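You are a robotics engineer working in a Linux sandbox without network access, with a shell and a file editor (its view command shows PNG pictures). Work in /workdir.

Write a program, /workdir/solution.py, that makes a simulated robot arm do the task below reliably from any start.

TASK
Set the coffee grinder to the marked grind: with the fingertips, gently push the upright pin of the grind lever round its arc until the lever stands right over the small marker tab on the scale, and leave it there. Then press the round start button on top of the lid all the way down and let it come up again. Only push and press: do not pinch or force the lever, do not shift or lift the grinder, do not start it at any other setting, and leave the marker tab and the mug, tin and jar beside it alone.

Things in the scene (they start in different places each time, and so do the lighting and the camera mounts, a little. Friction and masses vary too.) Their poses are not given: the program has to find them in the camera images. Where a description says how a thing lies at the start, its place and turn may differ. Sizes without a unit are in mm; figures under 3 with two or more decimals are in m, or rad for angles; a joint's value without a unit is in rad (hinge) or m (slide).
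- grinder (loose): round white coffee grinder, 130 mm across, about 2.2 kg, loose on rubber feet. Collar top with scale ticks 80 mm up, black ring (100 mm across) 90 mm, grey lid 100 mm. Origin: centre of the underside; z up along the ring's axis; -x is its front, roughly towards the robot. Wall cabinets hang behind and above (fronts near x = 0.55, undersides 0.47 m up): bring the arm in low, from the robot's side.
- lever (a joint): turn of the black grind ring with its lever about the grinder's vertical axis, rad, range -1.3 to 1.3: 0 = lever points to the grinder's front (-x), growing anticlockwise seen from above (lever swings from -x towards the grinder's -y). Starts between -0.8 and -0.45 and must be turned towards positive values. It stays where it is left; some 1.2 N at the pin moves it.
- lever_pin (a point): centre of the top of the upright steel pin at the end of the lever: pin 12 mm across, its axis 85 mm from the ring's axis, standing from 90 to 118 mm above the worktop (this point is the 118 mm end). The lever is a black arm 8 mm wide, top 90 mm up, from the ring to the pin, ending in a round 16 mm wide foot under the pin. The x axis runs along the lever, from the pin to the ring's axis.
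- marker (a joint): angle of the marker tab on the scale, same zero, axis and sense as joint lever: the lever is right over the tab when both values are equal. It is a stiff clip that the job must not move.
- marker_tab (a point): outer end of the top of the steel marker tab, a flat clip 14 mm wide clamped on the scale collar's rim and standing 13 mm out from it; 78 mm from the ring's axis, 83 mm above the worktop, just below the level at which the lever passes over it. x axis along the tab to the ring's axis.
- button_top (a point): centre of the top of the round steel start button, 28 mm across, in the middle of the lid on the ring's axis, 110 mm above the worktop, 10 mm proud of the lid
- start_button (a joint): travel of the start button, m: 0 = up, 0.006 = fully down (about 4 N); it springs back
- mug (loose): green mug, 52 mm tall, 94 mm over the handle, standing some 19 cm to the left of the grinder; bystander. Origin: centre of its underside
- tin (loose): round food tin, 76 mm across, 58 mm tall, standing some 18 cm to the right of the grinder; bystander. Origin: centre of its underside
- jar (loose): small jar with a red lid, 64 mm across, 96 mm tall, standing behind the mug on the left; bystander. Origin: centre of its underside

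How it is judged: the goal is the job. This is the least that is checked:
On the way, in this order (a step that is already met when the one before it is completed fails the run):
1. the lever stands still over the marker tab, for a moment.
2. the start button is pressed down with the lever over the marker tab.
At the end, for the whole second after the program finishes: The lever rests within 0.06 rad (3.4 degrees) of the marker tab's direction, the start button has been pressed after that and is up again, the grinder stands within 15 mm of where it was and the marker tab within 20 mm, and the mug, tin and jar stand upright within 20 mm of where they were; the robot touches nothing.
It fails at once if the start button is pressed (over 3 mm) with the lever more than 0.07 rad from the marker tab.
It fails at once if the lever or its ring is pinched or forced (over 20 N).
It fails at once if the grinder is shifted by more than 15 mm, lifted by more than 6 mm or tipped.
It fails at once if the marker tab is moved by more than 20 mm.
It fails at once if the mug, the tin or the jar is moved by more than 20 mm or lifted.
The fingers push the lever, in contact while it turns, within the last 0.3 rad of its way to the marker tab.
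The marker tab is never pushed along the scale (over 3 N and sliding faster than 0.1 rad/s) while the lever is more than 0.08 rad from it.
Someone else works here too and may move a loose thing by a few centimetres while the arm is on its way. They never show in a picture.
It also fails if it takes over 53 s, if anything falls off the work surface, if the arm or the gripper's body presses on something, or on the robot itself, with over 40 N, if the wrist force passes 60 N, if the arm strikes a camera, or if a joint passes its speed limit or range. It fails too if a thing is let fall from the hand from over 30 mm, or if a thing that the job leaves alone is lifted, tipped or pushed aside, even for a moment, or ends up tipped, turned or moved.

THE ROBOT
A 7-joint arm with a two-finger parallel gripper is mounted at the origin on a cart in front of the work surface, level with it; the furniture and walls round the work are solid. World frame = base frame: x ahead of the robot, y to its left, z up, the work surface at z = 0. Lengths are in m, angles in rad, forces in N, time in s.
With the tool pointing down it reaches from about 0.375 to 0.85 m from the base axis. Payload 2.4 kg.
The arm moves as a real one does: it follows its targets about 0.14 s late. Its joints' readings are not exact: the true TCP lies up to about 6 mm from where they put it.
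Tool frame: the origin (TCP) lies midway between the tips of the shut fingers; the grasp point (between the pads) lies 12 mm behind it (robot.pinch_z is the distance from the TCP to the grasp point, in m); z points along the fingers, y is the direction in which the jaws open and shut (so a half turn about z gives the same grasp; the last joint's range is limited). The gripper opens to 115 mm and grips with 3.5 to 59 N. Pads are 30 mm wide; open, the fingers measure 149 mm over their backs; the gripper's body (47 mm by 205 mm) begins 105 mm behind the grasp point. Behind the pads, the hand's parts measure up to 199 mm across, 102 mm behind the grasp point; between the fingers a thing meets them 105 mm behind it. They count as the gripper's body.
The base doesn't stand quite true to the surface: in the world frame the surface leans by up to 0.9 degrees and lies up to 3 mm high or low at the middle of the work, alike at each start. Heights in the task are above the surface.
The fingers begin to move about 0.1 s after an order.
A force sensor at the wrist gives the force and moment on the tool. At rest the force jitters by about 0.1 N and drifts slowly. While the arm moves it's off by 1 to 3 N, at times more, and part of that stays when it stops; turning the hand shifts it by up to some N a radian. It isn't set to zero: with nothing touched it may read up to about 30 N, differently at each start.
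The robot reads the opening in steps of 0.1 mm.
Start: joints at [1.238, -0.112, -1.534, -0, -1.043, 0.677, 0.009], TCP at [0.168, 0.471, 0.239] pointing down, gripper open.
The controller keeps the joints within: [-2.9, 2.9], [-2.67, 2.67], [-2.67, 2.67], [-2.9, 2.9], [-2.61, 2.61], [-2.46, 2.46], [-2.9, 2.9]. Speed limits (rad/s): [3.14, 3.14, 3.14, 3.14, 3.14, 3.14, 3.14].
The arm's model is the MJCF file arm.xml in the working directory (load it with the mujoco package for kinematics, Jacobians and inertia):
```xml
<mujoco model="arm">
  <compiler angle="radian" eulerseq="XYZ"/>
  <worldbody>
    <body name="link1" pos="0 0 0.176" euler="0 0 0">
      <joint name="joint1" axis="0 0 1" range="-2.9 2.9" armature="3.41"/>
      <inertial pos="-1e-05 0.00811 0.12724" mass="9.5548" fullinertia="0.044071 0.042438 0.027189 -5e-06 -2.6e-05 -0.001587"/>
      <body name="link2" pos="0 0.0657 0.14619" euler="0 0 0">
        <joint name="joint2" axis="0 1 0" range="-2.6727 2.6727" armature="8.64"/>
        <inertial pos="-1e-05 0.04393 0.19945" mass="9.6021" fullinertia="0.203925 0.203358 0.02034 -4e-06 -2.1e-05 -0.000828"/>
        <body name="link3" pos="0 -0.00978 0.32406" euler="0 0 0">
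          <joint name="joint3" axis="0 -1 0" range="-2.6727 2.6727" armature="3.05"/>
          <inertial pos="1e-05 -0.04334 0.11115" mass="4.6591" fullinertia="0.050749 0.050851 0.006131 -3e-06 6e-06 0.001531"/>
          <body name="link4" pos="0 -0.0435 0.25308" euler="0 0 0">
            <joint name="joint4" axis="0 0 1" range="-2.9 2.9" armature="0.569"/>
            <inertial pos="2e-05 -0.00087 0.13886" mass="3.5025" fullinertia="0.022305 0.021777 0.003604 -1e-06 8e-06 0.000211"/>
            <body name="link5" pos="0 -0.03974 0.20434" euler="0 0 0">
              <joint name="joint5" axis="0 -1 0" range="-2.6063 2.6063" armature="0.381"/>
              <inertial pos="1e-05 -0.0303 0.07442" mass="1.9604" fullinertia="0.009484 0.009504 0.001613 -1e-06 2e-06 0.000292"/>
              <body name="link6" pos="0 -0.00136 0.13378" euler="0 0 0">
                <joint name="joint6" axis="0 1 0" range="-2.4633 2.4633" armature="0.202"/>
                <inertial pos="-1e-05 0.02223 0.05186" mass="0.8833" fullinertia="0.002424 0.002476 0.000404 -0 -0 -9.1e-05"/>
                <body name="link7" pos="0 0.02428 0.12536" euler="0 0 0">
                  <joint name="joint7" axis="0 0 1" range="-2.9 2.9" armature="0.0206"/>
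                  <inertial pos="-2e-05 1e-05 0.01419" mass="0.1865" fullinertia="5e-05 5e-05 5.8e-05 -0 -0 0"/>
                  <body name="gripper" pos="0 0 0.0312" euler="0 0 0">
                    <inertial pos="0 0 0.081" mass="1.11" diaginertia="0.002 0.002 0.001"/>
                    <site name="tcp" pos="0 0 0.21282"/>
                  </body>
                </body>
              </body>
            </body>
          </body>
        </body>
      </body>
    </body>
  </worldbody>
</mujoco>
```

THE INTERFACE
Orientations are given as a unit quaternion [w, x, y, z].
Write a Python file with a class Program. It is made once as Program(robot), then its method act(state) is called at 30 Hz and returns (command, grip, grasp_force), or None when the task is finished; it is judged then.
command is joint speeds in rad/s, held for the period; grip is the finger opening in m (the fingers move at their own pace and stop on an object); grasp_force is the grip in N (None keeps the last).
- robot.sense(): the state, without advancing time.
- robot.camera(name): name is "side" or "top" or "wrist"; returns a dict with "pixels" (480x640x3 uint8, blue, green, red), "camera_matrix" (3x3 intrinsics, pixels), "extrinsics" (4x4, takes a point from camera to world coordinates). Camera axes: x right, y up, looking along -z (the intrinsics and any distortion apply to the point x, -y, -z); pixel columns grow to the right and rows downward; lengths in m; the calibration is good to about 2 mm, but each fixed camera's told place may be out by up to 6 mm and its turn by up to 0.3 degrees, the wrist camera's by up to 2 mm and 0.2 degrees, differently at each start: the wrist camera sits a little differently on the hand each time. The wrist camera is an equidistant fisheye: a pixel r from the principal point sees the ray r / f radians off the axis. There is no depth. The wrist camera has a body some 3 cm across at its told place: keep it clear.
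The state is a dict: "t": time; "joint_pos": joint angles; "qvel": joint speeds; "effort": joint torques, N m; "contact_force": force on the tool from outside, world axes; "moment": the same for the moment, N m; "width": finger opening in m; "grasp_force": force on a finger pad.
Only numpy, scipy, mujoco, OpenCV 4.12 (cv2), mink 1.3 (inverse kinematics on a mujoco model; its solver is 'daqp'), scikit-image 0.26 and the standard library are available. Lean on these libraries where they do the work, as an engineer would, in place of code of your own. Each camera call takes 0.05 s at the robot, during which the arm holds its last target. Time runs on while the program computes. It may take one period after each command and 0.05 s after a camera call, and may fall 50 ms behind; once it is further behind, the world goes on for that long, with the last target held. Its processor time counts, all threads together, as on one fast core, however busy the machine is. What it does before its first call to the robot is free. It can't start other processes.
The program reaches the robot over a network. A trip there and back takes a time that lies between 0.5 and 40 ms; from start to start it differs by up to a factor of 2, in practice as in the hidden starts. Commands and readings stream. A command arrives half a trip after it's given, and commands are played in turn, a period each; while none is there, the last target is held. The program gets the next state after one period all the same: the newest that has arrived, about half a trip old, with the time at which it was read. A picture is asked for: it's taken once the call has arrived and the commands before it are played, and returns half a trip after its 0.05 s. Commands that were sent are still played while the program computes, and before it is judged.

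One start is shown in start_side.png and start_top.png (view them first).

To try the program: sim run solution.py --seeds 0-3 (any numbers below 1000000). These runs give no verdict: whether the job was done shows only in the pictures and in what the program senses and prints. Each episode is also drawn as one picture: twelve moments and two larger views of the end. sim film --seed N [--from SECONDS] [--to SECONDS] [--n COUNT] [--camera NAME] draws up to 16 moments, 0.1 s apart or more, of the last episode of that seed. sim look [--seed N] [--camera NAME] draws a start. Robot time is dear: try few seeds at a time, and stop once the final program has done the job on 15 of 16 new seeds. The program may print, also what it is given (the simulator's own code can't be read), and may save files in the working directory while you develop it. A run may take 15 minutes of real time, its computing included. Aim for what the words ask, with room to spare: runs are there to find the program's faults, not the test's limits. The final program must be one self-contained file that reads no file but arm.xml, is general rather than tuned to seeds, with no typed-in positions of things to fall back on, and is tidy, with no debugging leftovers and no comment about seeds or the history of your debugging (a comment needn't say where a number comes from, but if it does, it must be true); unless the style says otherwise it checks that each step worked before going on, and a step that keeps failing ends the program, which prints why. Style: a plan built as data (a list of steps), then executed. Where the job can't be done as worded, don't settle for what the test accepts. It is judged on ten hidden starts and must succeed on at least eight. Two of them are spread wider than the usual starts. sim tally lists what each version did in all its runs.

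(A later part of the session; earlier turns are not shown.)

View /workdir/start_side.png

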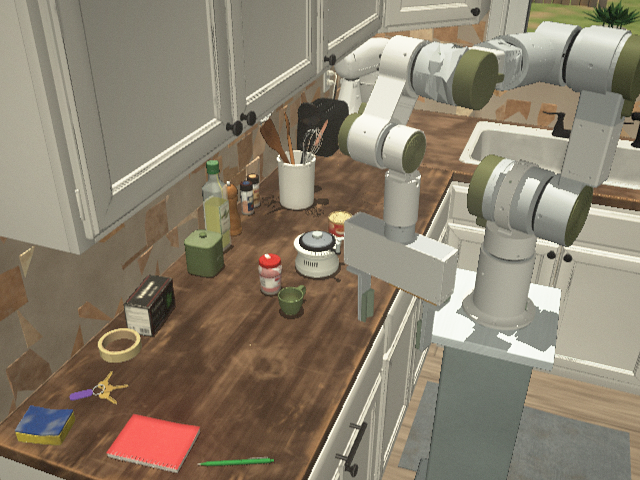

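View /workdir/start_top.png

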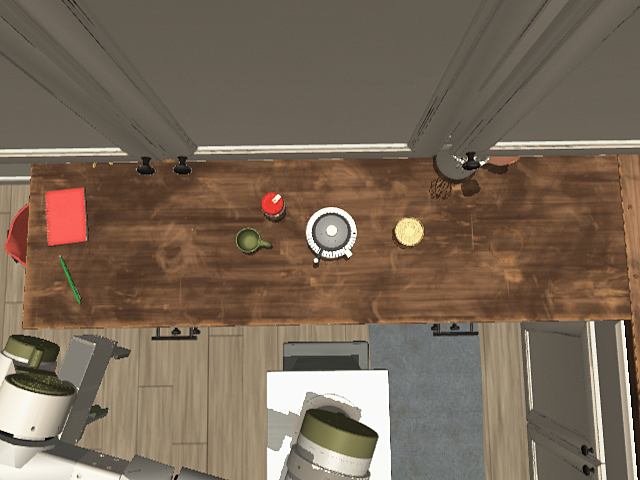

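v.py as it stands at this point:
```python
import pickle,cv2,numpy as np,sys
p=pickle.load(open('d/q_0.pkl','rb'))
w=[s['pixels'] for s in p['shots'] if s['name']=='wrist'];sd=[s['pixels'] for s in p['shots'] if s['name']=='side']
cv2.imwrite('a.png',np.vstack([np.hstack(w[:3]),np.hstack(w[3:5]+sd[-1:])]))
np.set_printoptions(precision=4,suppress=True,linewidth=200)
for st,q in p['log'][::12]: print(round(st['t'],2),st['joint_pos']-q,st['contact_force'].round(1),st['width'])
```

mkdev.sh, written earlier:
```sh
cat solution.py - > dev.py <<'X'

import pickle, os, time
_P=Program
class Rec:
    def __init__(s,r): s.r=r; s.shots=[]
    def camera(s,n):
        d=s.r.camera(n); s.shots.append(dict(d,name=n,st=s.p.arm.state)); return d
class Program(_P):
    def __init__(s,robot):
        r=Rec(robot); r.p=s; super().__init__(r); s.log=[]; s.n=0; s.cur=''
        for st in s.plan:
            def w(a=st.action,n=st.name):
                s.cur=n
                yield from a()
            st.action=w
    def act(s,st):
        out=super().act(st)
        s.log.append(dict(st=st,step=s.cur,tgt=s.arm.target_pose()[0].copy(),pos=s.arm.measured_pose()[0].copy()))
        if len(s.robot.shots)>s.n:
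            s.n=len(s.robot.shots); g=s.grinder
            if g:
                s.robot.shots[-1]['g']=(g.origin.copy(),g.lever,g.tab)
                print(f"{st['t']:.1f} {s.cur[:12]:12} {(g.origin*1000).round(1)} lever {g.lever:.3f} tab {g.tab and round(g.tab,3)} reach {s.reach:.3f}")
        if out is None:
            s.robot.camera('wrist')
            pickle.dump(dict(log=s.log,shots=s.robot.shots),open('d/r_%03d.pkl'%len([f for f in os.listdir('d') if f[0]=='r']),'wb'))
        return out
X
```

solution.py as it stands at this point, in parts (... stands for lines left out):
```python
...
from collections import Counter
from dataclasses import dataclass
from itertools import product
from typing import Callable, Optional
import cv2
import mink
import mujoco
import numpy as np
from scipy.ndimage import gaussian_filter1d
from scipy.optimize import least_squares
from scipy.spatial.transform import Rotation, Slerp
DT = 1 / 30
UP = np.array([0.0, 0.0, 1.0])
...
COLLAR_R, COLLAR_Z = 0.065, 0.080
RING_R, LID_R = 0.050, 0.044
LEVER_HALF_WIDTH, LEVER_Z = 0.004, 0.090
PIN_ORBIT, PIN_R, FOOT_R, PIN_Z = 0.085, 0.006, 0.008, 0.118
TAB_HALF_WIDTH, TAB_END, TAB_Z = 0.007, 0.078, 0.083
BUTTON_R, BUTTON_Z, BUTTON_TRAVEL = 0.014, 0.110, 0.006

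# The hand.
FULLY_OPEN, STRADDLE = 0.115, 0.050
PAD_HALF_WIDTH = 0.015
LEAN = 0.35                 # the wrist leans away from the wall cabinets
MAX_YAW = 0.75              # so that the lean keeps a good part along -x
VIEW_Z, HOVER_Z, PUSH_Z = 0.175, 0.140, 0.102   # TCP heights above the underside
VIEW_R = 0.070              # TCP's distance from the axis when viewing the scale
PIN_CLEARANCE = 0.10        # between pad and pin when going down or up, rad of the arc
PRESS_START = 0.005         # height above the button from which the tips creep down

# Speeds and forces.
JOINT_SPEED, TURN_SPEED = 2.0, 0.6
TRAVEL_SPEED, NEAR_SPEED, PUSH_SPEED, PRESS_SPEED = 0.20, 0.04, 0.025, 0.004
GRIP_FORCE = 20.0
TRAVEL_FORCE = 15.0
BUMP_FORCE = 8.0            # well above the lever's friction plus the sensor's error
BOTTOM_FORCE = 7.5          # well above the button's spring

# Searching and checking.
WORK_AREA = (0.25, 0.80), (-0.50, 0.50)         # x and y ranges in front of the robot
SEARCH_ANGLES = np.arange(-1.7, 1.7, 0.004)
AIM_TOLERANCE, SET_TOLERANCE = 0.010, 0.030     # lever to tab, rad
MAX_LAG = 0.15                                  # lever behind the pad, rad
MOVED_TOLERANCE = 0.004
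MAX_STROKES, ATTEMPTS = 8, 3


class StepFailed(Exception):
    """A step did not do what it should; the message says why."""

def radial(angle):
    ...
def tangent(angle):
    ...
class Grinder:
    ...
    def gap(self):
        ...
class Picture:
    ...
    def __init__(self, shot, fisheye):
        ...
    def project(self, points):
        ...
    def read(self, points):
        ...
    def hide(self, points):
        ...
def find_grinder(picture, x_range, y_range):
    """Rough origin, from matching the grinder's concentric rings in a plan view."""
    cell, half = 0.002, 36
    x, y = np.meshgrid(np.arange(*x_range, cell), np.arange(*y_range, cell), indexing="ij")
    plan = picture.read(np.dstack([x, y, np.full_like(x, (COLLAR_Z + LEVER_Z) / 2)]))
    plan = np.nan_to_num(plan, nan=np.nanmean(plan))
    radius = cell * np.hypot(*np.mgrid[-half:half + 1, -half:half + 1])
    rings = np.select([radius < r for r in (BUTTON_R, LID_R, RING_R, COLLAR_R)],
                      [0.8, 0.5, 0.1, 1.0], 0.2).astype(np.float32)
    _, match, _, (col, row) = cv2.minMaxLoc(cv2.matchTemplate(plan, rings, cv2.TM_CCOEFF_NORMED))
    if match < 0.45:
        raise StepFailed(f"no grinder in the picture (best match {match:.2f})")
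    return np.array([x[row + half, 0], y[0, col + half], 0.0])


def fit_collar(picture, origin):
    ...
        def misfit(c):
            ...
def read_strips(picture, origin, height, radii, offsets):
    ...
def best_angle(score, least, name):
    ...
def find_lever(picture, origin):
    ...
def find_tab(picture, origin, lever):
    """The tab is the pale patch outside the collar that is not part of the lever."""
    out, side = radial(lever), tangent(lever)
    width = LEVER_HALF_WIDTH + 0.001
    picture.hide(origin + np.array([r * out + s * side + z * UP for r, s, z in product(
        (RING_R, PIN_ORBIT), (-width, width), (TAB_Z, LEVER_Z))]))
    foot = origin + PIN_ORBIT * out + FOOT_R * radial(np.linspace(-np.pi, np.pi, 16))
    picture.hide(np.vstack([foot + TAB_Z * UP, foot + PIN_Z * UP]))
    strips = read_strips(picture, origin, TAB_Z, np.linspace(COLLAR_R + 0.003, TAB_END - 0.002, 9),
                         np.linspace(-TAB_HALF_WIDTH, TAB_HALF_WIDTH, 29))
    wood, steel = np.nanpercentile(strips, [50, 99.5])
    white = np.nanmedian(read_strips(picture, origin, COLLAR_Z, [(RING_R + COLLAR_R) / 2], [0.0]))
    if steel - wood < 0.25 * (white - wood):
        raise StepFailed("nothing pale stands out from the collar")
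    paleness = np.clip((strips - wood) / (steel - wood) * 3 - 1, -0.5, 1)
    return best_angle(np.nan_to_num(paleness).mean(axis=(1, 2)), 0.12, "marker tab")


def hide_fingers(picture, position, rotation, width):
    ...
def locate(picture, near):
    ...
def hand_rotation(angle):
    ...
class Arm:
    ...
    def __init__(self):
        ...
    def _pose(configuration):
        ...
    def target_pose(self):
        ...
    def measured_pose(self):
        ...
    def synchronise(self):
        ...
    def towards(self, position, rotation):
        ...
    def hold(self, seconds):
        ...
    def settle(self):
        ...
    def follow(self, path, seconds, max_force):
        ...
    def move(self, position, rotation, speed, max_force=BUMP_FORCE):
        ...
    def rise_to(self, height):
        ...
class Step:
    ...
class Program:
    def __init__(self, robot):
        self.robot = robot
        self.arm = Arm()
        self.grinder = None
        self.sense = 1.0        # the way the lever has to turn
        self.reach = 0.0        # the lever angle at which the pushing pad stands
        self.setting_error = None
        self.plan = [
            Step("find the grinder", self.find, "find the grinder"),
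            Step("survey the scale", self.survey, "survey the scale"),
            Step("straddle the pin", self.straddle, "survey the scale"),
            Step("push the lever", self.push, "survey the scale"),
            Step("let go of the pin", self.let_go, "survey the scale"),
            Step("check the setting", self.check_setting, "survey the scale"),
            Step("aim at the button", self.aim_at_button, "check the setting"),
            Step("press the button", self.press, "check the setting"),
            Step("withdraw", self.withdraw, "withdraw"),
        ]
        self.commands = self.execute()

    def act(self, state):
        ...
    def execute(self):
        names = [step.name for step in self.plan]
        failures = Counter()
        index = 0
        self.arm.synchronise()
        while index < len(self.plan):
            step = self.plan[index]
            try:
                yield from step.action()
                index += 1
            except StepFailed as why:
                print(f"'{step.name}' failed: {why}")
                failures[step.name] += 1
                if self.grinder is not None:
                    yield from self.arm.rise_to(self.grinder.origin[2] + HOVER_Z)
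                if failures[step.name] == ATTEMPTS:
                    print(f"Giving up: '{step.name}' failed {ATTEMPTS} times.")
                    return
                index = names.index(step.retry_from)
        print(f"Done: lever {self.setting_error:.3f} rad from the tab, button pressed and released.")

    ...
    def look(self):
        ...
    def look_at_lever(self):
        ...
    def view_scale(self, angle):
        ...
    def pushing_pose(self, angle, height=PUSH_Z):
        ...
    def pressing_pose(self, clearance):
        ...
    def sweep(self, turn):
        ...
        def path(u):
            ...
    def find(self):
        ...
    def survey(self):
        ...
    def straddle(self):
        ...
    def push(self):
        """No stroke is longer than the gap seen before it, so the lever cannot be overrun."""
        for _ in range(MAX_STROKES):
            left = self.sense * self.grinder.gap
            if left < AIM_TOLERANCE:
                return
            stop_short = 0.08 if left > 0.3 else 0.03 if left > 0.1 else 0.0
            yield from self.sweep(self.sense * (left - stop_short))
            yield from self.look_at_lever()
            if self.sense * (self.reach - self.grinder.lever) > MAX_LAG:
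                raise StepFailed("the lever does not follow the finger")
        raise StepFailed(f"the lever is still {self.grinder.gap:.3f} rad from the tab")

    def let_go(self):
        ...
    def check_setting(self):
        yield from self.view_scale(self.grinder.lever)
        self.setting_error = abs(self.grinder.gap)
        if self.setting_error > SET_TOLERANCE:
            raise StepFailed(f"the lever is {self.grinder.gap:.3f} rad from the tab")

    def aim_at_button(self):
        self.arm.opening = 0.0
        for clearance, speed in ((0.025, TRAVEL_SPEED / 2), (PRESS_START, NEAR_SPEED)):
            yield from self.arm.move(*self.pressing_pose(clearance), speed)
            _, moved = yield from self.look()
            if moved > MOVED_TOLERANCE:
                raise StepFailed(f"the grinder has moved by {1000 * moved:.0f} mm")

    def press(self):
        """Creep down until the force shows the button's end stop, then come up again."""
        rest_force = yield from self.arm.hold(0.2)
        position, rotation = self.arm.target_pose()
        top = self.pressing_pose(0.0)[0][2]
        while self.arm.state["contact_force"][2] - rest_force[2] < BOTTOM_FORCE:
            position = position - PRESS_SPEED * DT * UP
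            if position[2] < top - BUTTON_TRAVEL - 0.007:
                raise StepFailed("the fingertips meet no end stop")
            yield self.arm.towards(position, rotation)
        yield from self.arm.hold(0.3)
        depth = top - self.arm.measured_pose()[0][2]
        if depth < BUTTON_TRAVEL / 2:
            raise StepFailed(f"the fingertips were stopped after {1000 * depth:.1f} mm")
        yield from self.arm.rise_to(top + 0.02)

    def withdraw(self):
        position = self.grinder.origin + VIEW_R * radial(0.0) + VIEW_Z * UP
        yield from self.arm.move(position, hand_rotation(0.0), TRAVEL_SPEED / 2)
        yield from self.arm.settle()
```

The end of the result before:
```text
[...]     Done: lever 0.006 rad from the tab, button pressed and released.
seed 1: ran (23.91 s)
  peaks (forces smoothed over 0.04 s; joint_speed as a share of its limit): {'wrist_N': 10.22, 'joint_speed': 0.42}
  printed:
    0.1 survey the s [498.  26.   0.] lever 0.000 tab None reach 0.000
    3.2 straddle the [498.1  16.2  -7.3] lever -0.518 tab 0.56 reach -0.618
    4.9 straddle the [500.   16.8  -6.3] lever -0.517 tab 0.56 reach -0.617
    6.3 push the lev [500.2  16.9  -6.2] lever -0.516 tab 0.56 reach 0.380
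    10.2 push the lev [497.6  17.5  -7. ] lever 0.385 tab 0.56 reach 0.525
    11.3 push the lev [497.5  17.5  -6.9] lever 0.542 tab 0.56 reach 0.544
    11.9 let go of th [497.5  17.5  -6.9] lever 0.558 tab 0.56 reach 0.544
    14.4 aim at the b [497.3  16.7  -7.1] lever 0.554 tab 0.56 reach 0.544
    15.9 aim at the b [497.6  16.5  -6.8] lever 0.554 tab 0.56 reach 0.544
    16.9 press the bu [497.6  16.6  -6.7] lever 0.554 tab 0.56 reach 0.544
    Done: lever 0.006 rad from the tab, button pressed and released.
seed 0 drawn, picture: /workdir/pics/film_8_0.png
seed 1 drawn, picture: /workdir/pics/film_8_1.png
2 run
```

```bash
cd /workdir; cat > v.py <<'E'
import pickle,cv2,numpy as np,sys
np.set_printoptions(precision=1,suppress=True,linewidth=200)
p=pickle.load(open(sys.argv[1],'rb'))
w=[cv2.resize(s['pixels'][110:350,200:440],None,fx=2,fy=2,interpolation=cv2.INTER_CUBIC) for s in p['shots'] if s['name']=='wrist']
while len(w)%4: w.append(w[0]*0)
cv2.imwrite('a.png',np.vstack([np.hstack(w[i:i+4]) for i in range(0,len(w),4)]))
for name,k in (('straddle',8),('push',6),('press',3)):
  L=[l for l in p['log'] if l['step'].startswith(name)]
  for l in L[::k]: print(name,round(l['st']['t'],2),l['tgt']*1000,l['pos']*1000,l['st']['contact_force']-L[0]['st']['contact_force'])
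E
python3 v.py d/r_000.pkl
```

View /workdir/a.png

View /workdir/pics/film_8_0.png

```text
straddle 3.2 [433.1  26.2 184.5] [433.1  26.1 184.6] [0. 0. 0.]
straddle 3.52 [431.   29.4 177.4] [433.7  26.6 183.8] [-1.2  0.1  0.2]
straddle 3.79 [426.5  36.5 162. ] [431.   31.5 173.3] [ 0.5 -0.1  0.4]
straddle 4.06 [421.4  44.3 145.1] [426.9  40.7 156.5] [0.3 0.6 0.3]
straddle 4.33 [418.2  49.3 134.2] [420.3  47.6 137.3] [0.1 0.1 0.2]
straddle 4.59 [417.8  50.  132.7] [417.1  50.3 128.6] [-0.2  0.  -0.1]
straddle 4.86 [417.8  50.  132.6] [418.1  50.1 131.7] [-0.3  0.3  0.2]
straddle 5.18 [418.1  50.  126.6] [418.9  50.5 132.4] [-0.4  0.1  0.5]
straddle 5.45 [418.7  50.2 114.2] [419.3  50.8 124.2] [-0.2  0.  -0.1]
straddle 5.72 [419.4  50.3 101.7] [419.4  51.  109.5] [-0.8  0.1 -0.5]
straddle 5.98 [419.7  50.4  95.7] [419.8  51.4  98.6] [-1.1 -0.3 -0.1]
straddle 6.25 [419.7  50.4  95.7] [420.2  51.4  95.8] [-0.4  0.3  0.4]
push 6.32 [419.7  50.4  95.7] [420.3  51.2  95.8] [0. 0. 0.]
push 6.58 [419.3  49.6  95.7] [420.3  50.6  95.6] [-0.   0.1  0.4]
push 6.78 [418.5  47.6  95.7] [420.4  48.6  94.3] [-0.6  0.2 -0.4]
push 6.98 [417.4  44.4  95.7] [419.6  46.9  95.4] [ 0.1 -0.1 -0. ]
push 7.18 [416.1  40.1  95.7] [418.2  43.7  95.8] [-0.3  0.3 -0.3]
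push 7.38 [414.8  34.7  95.7] [417.3  39.8  95.9] [ 0.6  1.1 -0.8]
push 7.58 [413.7  28.5  95.7] [415.7  34.4  95.9] [ 0.3  1.2 -1. ]
push 7.78 [413.   21.6  95.7] [414.3  27.9  95.8] [ 0.2  0.4 -0.4]
push 7.98 [413.   14.2  95.7] [413.4  20.7  95.7] [-0.1  1.3 -0.3]
push 8.18 [413.5   6.7  95.7] [413.   13.1  95.6] [ 0.1  1.3 -1.5]
push 8.38 [414.7  -0.7  95.7] [413.3   5.3  95.5] [-0.3  0.9 -0.3]
push 8.58 [416.5  -7.8  95.7] [414.3  -2.4  94.9] [0.9 1.6 0.9]
push 8.78 [418.6 -14.2  95.7] [414.8  -9.4  94. ] [0.3 0.8 0.5]
push 8.98 [420.9 -19.8  95.7] [416.9 -15.8  93.9] [-0.1  0.6  0.7]
push 9.18 [423.3 -24.4  95.7] [419.2 -21.3  93.9] [0.2 1.  1.1]
push 9.38 [425.3 -28.   95.7] [421.4 -25.8  93.8] [-0.5  0.7  0.9]
push 9.58 [426.9 -30.6  95.7] [423.4 -29.3  93.8] [0.2 1.4 1.7]
push 9.78 [427.9 -32.   95.7] [424.9 -31.4  93.9] [0.  0.5 0.1]
push 9.98 [428.1 -32.4  95.7] [426.8 -32.5  94.6] [-0.8  0.7 -0.6]
push 10.18 [428.1 -32.4  95.7] [428.1 -32.7  95.4] [-0.8  0.6 -0.2]
push 10.44 [429.1 -33.8  95.7] [428.6 -32.7  95.7] [-0.8  0.5 -0.3]
push 10.64 [432.2 -37.8  95.7] [430.1 -34.5  95.8] [-0.8  0.3 -1.1]
push 10.84 [435.2 -41.5  95.7] [433.4 -39.1  95.8] [-1.6  1.   0.7]
push 11.04 [436.  -42.3  95.7] [436.5 -42.9  95.7] [-1.2 -0.3  1.3]
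push 11.24 [436.  -42.3  95.7] [436.9 -43.1  95.7] [-0.3  0.2 -0.1]
push 11.5 [436.9 -43.3  95.7] [437.2 -42.9  96.1] [ 0.3 -0.2 -0.3]
push 11.7 [437.1 -43.5  95.7] [437.9 -43.6  96. ] [-0.   0.5  0.8]
press 16.95 [511.7  16.5 113.3] [512.4  16.9 114. ] [0. 0. 0.]
press 17.12 [511.7  16.5 113.3] [512.4  16.9 114. ] [ 0.   0.1 -0.3]
press 17.22 [511.7  16.5 113.2] [512.4  16.9 113.9] [ 0.   0.1 -0.2]
press 17.32 [511.7  16.5 112.8] [512.1  16.9 113.6] [ 0.  -0.  -0.4]
press 17.42 [511.7  16.5 112.4] [512.   16.9 113.4] [-0.1 -0.  -0.3]
press 17.52 [511.7  16.5 112. ] [512.2  16.9 113.1] [ 0.3  0.2 -0.2]
press 17.62 [511.7  16.5 111.6] [512.1  16.9 112.6] [-0.1  0.2 -0.3]
press 17.72 [511.7  16.5 111.2] [512.1  16.9 112.1] [ 0.1  0.3 -0.3]
press 17.82 [511.7  16.5 110.8] [512.1  16.9 111.8] [ 0.   0.2 -0.4]
press 17.92 [511.7  16.5 110.4] [512.1  16.9 111.4] [ 0.2  0.3 -0.2]
press 18.02 [511.7  16.5 110. ] [512.1  16.9 111. ] [-0.   0.2 -0.2]
press 18.12 [511.7  16.5 109.6] [512.1  16.9 110.6] [ 0.2  0.1 -0.1]
press 18.22 [511.7  16.5 109.2] [512.1  16.9 110.2] [0.  0.1 0.5]
press 18.32 [511.7  16.5 108.8] [512.2  16.9 110. ] [-0.2  0.2  0.6]
press 18.42 [511.7  16.5 108.4] [512.2  16.9 109.5] [-0.4 -0.   0.9]
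press 18.52 [511.7  16.5 108. ] [512.2  17.  109.1] [-0.6  0.1  1.2]
press 18.62 [511.7  16.5 107.6] [512.2  17.  108.7] [-0.5  0.2  1.3]
press 18.72 [511.7  16.5 107.2] [512.2  17.  108.3] [-0.6 -0.1  1.5]
press 18.82 [511.7  16.5 106.8] [512.2  17.  107.9] [-0.7 -0.1  1.6]
press 18.92 [511.7  16.5 106.4] [512.2  17.  107.5] [-0.8 -0.1  1.8]
press 19.02 [511.7  16.5 106. ] [512.2  17.  107.1] [-0.8  0.   2. ]
press 19.12 [511.7  16.5 105.6] [512.2  17.  106.7] [-0.9 -0.1  2. ]
press 19.22 [511.7  16.5 105.2] [512.2  17.  106.3] [-0.8 -0.1  2.4]
press 19.32 [511.7  16.5 104.8] [512.2  17.  105.9] [-0.8 -0.1  2.5]
press 19.42 [511.7  16.5 104.4] [512.3  17.  105.5] [-0.9  0.   2.8]
press 19.52 [511.7  16.5 104. ] [512.3  17.  105.1] [-1.   0.1  3. ]
press 19.62 [511.7  16.5 103.6] [512.3  17.  104.7] [-1.2  0.1  3.2]
press 19.72 [511.7  16.5 103.2] [512.3  17.  104.4] [-1.3  0.   3.5]
press 19.82 [511.7  16.5 102.8] [512.3  17.  104. ] [-1.3 -0.1  4.3]
press 19.92 [511.7  16.5 102.4] [512.3  17.  103.9] [-2.4 -0.   6.3]
press 20.02 [511.7  16.5 102.3] [512.4  17.  103.8] [-3.4  0.1  8. ]
press 20.12 [511.7  16.5 102.3] [512.4  17.  103.7] [-4.1  0.1  9.3]
press 20.22 [511.7  16.5 102.3] [512.4  17.  103.7] [-4.1  0.1  9.5]
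press 20.32 [511.7  16.5 102.6] [512.4  17.  103.7] [-4.1  0.1  9.4]
press 20.42 [511.7  16.5 104.6] [512.4  17.  103.7] [-4.   0.1  9.4]
press 20.52 [511.7  16.5 107.9] [512.4  17.  103.7] [-4.2  0.1  9.4]
press 20.62 [511.7  16.5 112.2] [512.4  17.  103.7] [-4.2  0.   9.5]
press 20.72 [511.7  16.5 116.9] [512.2  17.  104.3] [-0.2 -0.1  2.8]
press 20.82 [511.7  16.5 121.4] [512.   16.9 108.5] [ 0.9 -0.2  0.7]
press 20.92 [511.7  16.5 125.2] [510.3  16.8 114. ] [-0.8 -0.7 -1. ]
press 21.02 [511.7  16.5 127.6] [511.5  16.8 120.4] [0.3 0.2 0.2]
press 21.12 [511.7  16.5 128.5] [512.2  16.8 125.2] [ 0.1  0.4 -0.1]
```

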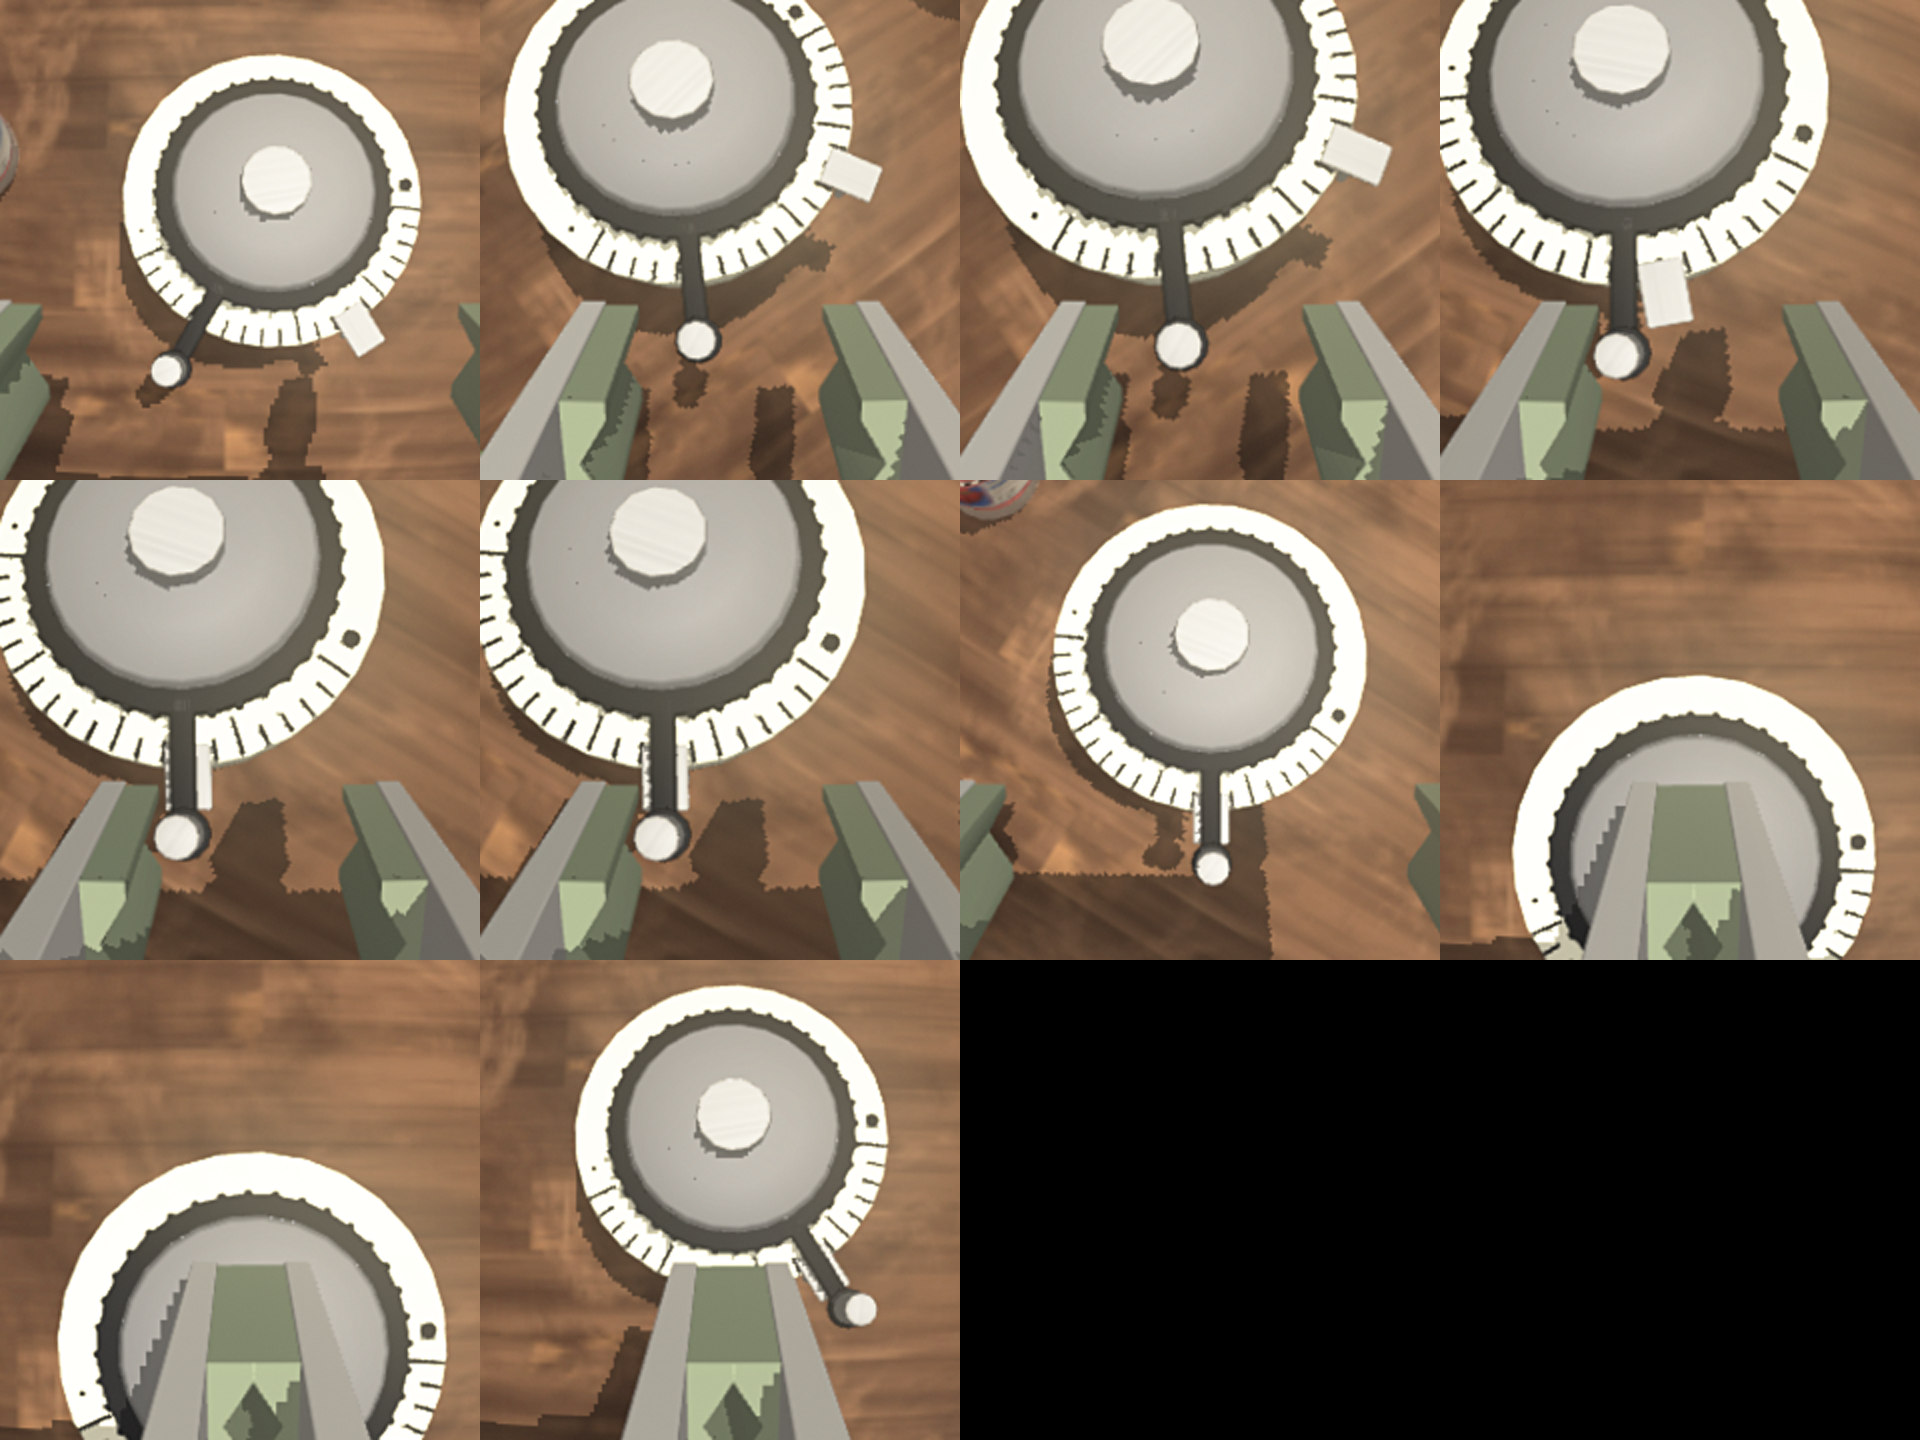

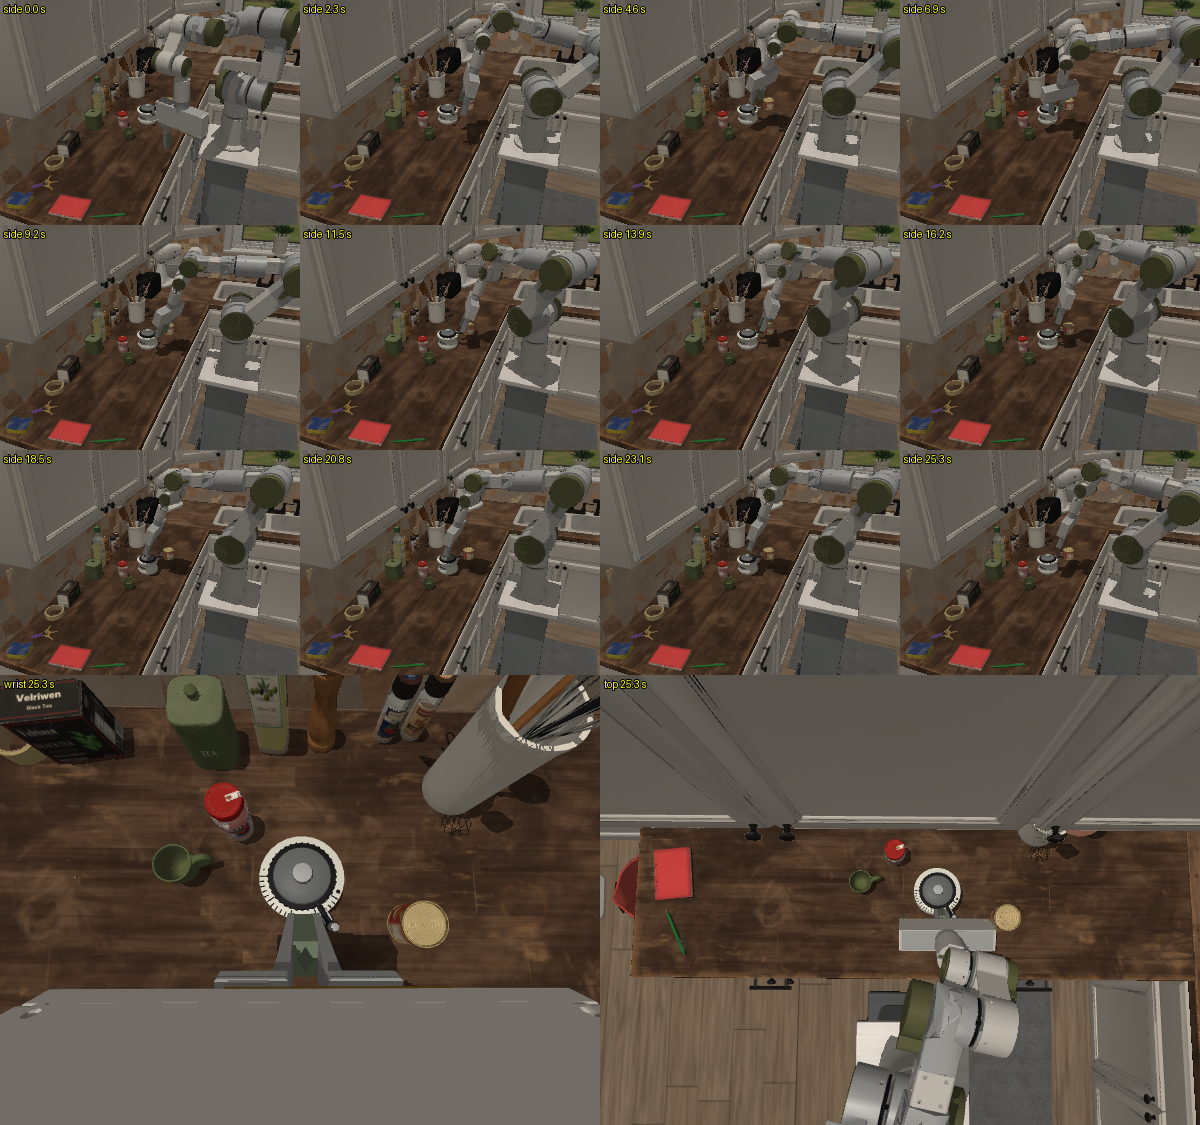

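```bash
cd /workdir; cat > t2.py <<'E'
import pickle,numpy as np,mujoco,cv2,glob,sys
import solution as S
from solution import *
np.set_printoptions(precision=4,suppress=True)
m=mujoco.MjModel.from_xml_path('arm.xml');d=mujoco.MjData(m)
sc={}
ob=S.best_angle
def ba(score,least,name):
    g=gaussian_filter1d(score,2);p=g.argmax()
    sc[name]=(round(float(g[p]),2),round(float(g[abs(SEARCH_ANGLES-SEARCH_ANGLES[p])>.25].max()),2));return ob(score,least,name)
S.best_angle=ba
om=cv2.minMaxLoc
def mm(a): r=om(a); sc['match']=round(r[1],2); return r
cv2.minMaxLoc=mm
for f in sorted(glob.glob('d/r_*.pkl'))[int(sys.argv[1]):]:
    p=pickle.load(open(f,'rb'));print(f)
    for s in p['shots'][1:]:
        if s['st']['width']<.1 and len(sys.argv)<3: continue
        d.qpos[:]=s['st']['joint_pos'];mujoco.mj_forward(m,d);sc.clear()
        P=Picture(s,True);hide_fingers(P,d.site_xpos[0],Rotation.from_matrix(d.site_xmat[0].reshape(3,3)),s['st']['width'])
        try:
            c=locate(P,p['shots'][2]['g'][0]);l=find_lever(P,c);t=find_tab(P,c,l);print('  ',c,round(l,3),round(t,3),sc)
        except StepFailed as e: print('  ',e,sc)
E
python3 t2.py 0 all
```

```text
d/r_000.pkl
   [ 0.4981  0.0162 -0.0073] -0.518 0.56 {'match': 0.73, 'lever': (0.88, 0.27), 'marker tab': (0.93, -0.07)}
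   [ 0.5     0.0168 -0.0063] -0.517 0.558 {'match': 0.71, 'lever': (0.87, 0.29), 'marker tab': (0.92, -0.0)}
   [ 0.5002  0.0169 -0.0062] -0.516 0.558 {'match': 0.67, 'lever': (0.87, 0.3), 'marker tab': (0.92, -0.03)}
   [ 0.4976  0.0175 -0.0071] 0.385 0.56 {'match': 0.68, 'lever': (0.86, 0.27), 'marker tab': (0.93, 0.0)}
   [ 0.4975  0.0175 -0.0069] 0.542 0.568 {'match': 0.69, 'lever': (0.87, 0.28), 'marker tab': (0.17, -0.0)}
   cannot see the marker tab (score 0.10) {'match': 0.69, 'lever': (0.87, 0.28), 'marker tab': (0.1, -0.0)}
   [ 0.4973  0.0167 -0.0071] 0.555 0.564 {'match': 0.73, 'lever': (0.89, 0.24), 'marker tab': (0.13, -0.5)}
   cannot see the lever (score 0.29) {'match': 0.59, 'lever': (0.29, 0.1)}
   cannot see the lever (score 0.29) {'match': 0.58, 'lever': (0.29, 0.05)}
   nothing pale stands out from the collar {'match': 0.64, 'lever': (0.79, 0.27)}
d/r_001.pkl
   [ 0.5082 -0.0692 -0.0073] -0.8 0.533 {'match': 0.74, 'lever': (0.82, 0.22), 'marker tab': (0.94, -0.07)}
   [ 0.5093 -0.0685 -0.0064] -0.802 0.531 {'match': 0.72, 'lever': (0.81, 0.22), 'marker tab': (0.95, -0.07)}
   [ 0.5096 -0.0684 -0.0064] -0.801 0.529 {'match': 0.68, 'lever': (0.79, 0.25), 'marker tab': (0.94, -0.1)}
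   [ 0.5089 -0.0683 -0.0073] 0.375 0.536 {'match': 0.68, 'lever': (0.85, 0.25), 'marker tab': (0.88, 0.0)}
   [ 0.5091 -0.0684 -0.0071] 0.511 0.54 {'match': 0.69, 'lever': (0.84, 0.22), 'marker tab': (0.21, -0.01)}
   [ 0.5091 -0.0684 -0.007 ] 0.528 0.54 {'match': 0.69, 'lever': (0.84, 0.22), 'marker tab': (0.12, -0.02)}
   [ 0.5088 -0.0691 -0.0069] 0.528 0.536 {'match': 0.74, 'lever': (0.83, 0.21), 'marker tab': (0.13, -0.5)}
   cannot see the lever (score 0.17) {'match': 0.59, 'lever': (0.17, 0.12)}
   cannot see the lever (score 0.19) {'match': 0.58, 'lever': (0.19, 0.08)}
   cannot see the lever (score 0.45) {'match': 0.66, 'lever': (0.45, 0.22)}
```

```bash
cd /workdir; python3 - <<'E'
s=open('solution.py').read()
def rep(a,b):
    global s
    assert a in s,a
    s=s.replace(a,b)
rep("[50, 99.5]","[50, 99.8]")
rep('0.12, "marker tab"','0.07, "marker tab"')
rep("LEVER_HALF_WIDTH + 0.001","LEVER_HALF_WIDTH + 0.0007")
rep("match < 0.45","match < 0.35")
rep("0.175, 0.140, 0.102","0.175, 0.143, 0.105")
rep("MOVED_TOLERANCE = 0.004","MOVED_TOLERANCE = 0.007")
rep("PRESS_START = 0.005","PRESS_START = 0.007")
rep("BOTTOM_FORCE = 7.5          # well above the button's spring\n","SPRING_FORCE = 0.8          # the button is pushing back\nBOTTOM_FORCE = 7.0          # well above the button's spring\n")
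rep('''        raise StepFailed(f"the lever is still {self.grinder.gap:.3f} rad from the tab")
''','''        if abs(self.grinder.gap) > SET_TOLERANCE:
            raise StepFailed(f"the lever is still {self.grinder.gap:.3f} rad from the tab")
''')
a=s.index("    def press(self):")
s=s[:a]+'''    def press(self):
        """Creep down through the spring's travel until the force shows the end stop."""
        arm = self.arm
        self.rest_force = yield from arm.hold(0.2)
        position, rotation = arm.target_pose()
        lowest = self.pressing_pose(-BUTTON_TRAVEL - 0.007)[0][2]
        touch_height = position[2]
        while (force := arm.state["contact_force"][2] - self.rest_force[2]) < BOTTOM_FORCE:
            if force < SPRING_FORCE:
                touch_height = arm.measured_pose()[0][2]
            position = position - PRESS_SPEED * DT * UP
            if position[2] < lowest:
                raise StepFailed("the fingertips meet no end stop")
            yield arm.towards(position, rotation)
        yield from arm.hold(0.3)
        travel = touch_height - arm.measured_pose()[0][2]
        if travel < BUTTON_TRAVEL / 2:
            raise StepFailed(f"the fingertips were stopped after {1000 * travel:.1f} mm")

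    def release(self):
        """Halfway up, the button must still be pushing on the fingertips."""
        arm = self.arm
        bottom = arm.measured_pose()[0][2]
        yield from arm.rise_to(bottom + BUTTON_TRAVEL / 2)
        yield from arm.settle()
        force = yield from arm.hold(0.2)
        if force[2] - self.rest_force[2] < SPRING_FORCE:
            raise StepFailed("the button does not spring back")
        yield from arm.rise_to(bottom + 0.025)
'''
rep('''            Step("withdraw", self.withdraw, "withdraw"),
''','''            Step("release the button", self.release, "check the setting"),
            Step("withdraw and check again", self.check_setting, "withdraw and check again"),
''')
rep("        self.setting_error = None\n","        self.rest_force = None  # the sensor's reading just above the button\n")
rep('''        self.setting_error = abs(self.grinder.gap)
        if self.setting_error > SET_TOLERANCE:''','''        if abs(self.grinder.gap) > SET_TOLERANCE:''')
rep("{self.setting_error:.3f}","{abs(self.grinder.gap):.3f}")
open('solution.py','w').write(s)
E
sh mkdev.sh; python3 t2.py 0; sim run dev.py --seeds 2-7
```

```text
d/r_000.pkl
   [ 0.4981  0.0162 -0.0073] -0.518 0.56 {'match': 0.73, 'lever': (0.88, 0.27), 'marker tab': (0.93, -0.09)}
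   [ 0.4973  0.0167 -0.0071] 0.555 0.564 {'match': 0.73, 'lever': (0.89, 0.24), 'marker tab': (0.1, -0.5)}
d/r_001.pkl
   [ 0.5082 -0.0692 -0.0073] -0.8 0.533 {'match': 0.74, 'lever': (0.82, 0.22), 'marker tab': (0.94, -0.07)}
   [ 0.5088 -0.0691 -0.0069] 0.528 0.534 {'match': 0.74, 'lever': (0.83, 0.21), 'marker tab': (0.17, -0.5)}
seed 2: ran (25.92 s)
  peaks (forces smoothed over 0.04 s; joint_speed as a share of its limit): {'wrist_N': 9.93, 'joint_speed': 0.46}
  printed:
    0.1 survey the s [490. -52.   0.] lever 0.000 tab None reach 0.000
    3.5 straddle the [480.1 -58.3  -8. ] lever -0.745 tab 0.485 reach -0.845
    5.4 straddle the [480.9 -57.5  -7. ] lever -0.756 tab 0.485 reach -0.856
    6.9 push the lev [481.2 -57.3  -7.1] lever -0.753 tab 0.485 reach 0.302
    11.4 push the lev [480.9 -57.2  -8.3] lever 0.324 tab 0.485 reach 0.433
    12.4 push the lev [481.1 -57.2  -8.1] lever 0.465 tab 0.485 reach 0.454
    12.9 let go of th [481.1 -57.2  -8. ] lever 0.481 tab 0.485 reach 0.454
    15.3 aim at the b [480.8 -58.   -7.7] lever 0.481 tab 0.485 reach 0.454
    16.8 aim at the b [480.1 -58.   -7.8] lever 0.481 tab 0.485 reach 0.454
    17.8 press the bu [480.1 -57.9  -7.8] lever 0.481 tab 0.485 reach 0.454
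    Done: lever 0.004 rad from the tab, button pressed and released.
    24.5 withdraw and [480.8 -58.   -7.8] lever 0.481 tab 0.485 reach 0.454
seed 3: ran (26.48 s)
  peaks (forces smoothed over 0.04 s; joint_speed as a share of its limit): {'wrist_N': 9.49, 'joint_speed': 0.47}
  printed:
    0.1 survey the s [ 500. -164.    0.] lever 0.000 tab None reach 0.000
    4.1 straddle the [ 495.5 -161.8   -8.1] lever -0.711 tab 0.44 reach -0.811
    6.0 straddle the [ 496.3 -162.3   -7.6] lever -0.715 tab 0.44 reach -0.815
    7.4 push the lev [ 496.6 -162.3   -7.8] lever -0.714 tab 0.44 reach 0.260
    11.6 push the lev [ 496.3 -160.9   -8.1] lever 0.279 tab 0.44 reach 0.391
    12.6 push the lev [ 496.3 -161.    -7.8] lever 0.418 tab 0.44 reach 0.413
    13.2 let go of th [ 496.4 -161.    -7.9] lever 0.436 tab 0.44 reach 0.413
    15.6 aim at the b [ 495.9 -161.7   -7.3] lever 0.433 tab 0.44 reach 0.413
    17.2 aim at the b [ 495.6 -162.3   -7.9] lever 0.433 tab 0.44 reach 0.413
    18.2 press the bu [ 495.6 -162.2   -7.9] lever 0.433 tab 0.44 reach 0.413
    Done: lever 0.008 rad from the tab, button pressed and released.
    25.1 withdraw and [ 495.9 -161.7   -7.4] lever 0.432 tab 0.44 reach 0.413
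seed 4: ran (23.82 s)
  peaks (forces smoothed over 0.04 s; joint_speed as a share of its limit): {'wrist_N': 10.0, 'joint_speed': 0.37}
  printed:
    0.1 survey the s [514. 110.   0.] lever 0.000 tab None reach 0.000
    2.9 straddle the [517.4 104.7  -5.8] lever -0.753 tab 0.164 reach -0.853
    4.8 straddle the [518.  104.9  -4.9] lever -0.759 tab 0.164 reach -0.859
    6.3 push the lev [518.3 105.   -5. ] lever -0.757 tab 0.164 reach -0.017
    9.7 push the lev [517.5 105.5  -6.2] lever 0.003 tab 0.164 reach 0.113
    10.7 push the lev [517.3 105.7  -6.4] lever 0.138 tab 0.164 reach 0.139
    11.3 let go of th [517.3 105.8  -6.5] lever 0.162 tab 0.164 reach 0.139
    13.8 aim at the b [517.2 105.1  -6.1] lever 0.160 tab 0.164 reach 0.139
    15.2 aim at the b [517.  104.9  -6.1] lever 0.160 tab 0.164 reach 0.139
    16.2 press the bu [517. 105.  -6.] lever 0.160 tab 0.164 reach 0.139
    Done: lever 0.004 rad from the tab, button pressed and released.
    22.4 withdraw and [517.2 105.1  -6.1] lever 0.160 tab 0.164 reach 0.139
seed 5: ran (25.15 s)
  peaks (forces smoothed over 0.04 s; joint_speed as a share of its limit): {'wrist_N': 9.88, 'joint_speed': 0.36}
  printed:
    0.1 survey the s [496. 126.   0.] lever 0.000 tab None reach 0.000
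    2.9 straddle the [497.5 120.8  -3.8] lever -1.053 tab 0.076 reach -1.153
    4.8 straddle the [497.4 120.5  -3.2] lever -1.052 tab 0.076 reach -1.152
    6.2 push the lev [497.6 120.6  -3.5] lever -1.051 tab 0.076 reach -0.104
    10.3 push the lev [497.9 121.2  -4.7] lever -0.081 tab 0.076 reach 0.023
    11.3 push the lev [497.8 121.5  -4.9] lever 0.055 tab 0.076 reach 0.044
    11.9 push the lev [497.8 121.5  -5. ] lever 0.065 tab 0.076 reach 0.055
    12.5 let go of th [497.7 121.6  -4.9] lever 0.081 tab 0.076 reach 0.055
    15.0 aim at the b [497.4 121.   -4. ] lever 0.078 tab 0.076 reach 0.055
    16.4 aim at the b [497.4 121.2  -5.3] lever 0.078 tab 0.076 reach 0.055
    17.4 press the bu [497.4 121.3  -5.3] lever 0.078 tab 0.076 reach 0.055
    Done: lever 0.002 rad from the tab, button pressed and released.
    23.7 withdraw and [497.5 121.   -4.1] lever 0.078 tab 0.076 reach 0.055
seed 6: ran (25.48 s)
  peaks (forces smoothed over 0.04 s; joint_speed as a share of its limit): {'wrist_N': 9.59, 'joint_speed': 0.45}
  printed:
    0.1 survey the s [496. -26.   0.] lever 0.000 tab None reach 0.000
    3.5 straddle the [492.  -28.   -5.7] lever -0.629 tab 0.39 reach -0.729
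    5.4 straddle the [492.9 -27.4  -4.8] lever -0.631 tab 0.39 reach -0.731
    6.8 push the lev [493.2 -27.3  -4.9] lever -0.630 tab 0.39 reach 0.210
    10.5 push the lev [492.5 -26.9  -5.9] lever 0.229 tab 0.39 reach 0.340
    11.5 push the lev [492.6 -26.8  -5.8] lever 0.373 tab 0.39 reach 0.357
    12.1 let go of th [492.6 -26.8  -5.7] lever 0.389 tab 0.39 reach 0.357
    14.5 aim at the b [492.4 -27.5  -5.7] lever 0.389 tab 0.39 reach 0.357
    15.9 aim at the b [491.9 -28.1  -5.5] lever 0.389 tab 0.39 reach 0.357
    16.9 press the bu [492.  -28.   -5.6] lever 0.389 tab 0.39 reach 0.357
    Done: lever 0.001 rad from the tab, button pressed and released.
    24.1 withdraw and [492.3 -27.5  -5.6] lever 0.389 tab 0.39 reach 0.357
seed 7: ran (26.66 s)
  peaks (forces smoothed over 0.04 s; joint_speed as a share of its limit): {'wrist_N': 10.08, 'joint_speed': 0.45}
  printed:
    0.1 survey the s [470. 200.   0.] lever 0.000 tab None reach 0.000
    2.8 straddle the [467.5 195.6  -2.5] lever -0.540 tab 0.945 reach -0.640
    4.4 straddle the [468.5 196.8  -2.2] lever -0.539 tab 0.945 reach -0.639
    5.9 push the lev [468.7 197.1  -2.2] lever -0.539 tab 0.945 reach 0.765
    11.2 push the lev [466.7 196.7  -3.8] lever 0.776 tab 0.945 reach 0.905
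    12.2 push the lev [466.5 196.7  -3.7] lever 0.918 tab 0.945 reach 0.932
    12.8 let go of th [466.5 196.7  -3.8] lever 0.950 tab 0.945 reach 0.932
    15.3 aim at the b [466.6 195.7  -3.2] lever 0.948 tab 0.945 reach 0.932
    17.1 aim at the b [467.2 195.8  -3.3] lever 0.948 tab 0.945 reach 0.932
    18.1 press the bu [467.3 195.9  -3.4] lever 0.948 tab 0.945 reach 0.932
    Done: lever 0.003 rad from the tab, button pressed and released.
    25.2 withdraw and [466.6 195.7  -3.2] lever 0.948 tab 0.945 reach 0.932
seed 2 drawn, picture: /workdir/pics/film_14_2.png
seed 3 drawn, picture: /workdir/pics/film_14_3.png
seed 4 drawn, picture: /workdir/pics/film_14_4.png
seed 5 drawn, picture: /workdir/pics/film_14_5.png
seed 6 drawn, picture: /workdir/pics/film_14_6.png
seed 7 drawn, picture: /workdir/pics/film_14_7.png
6 run
```

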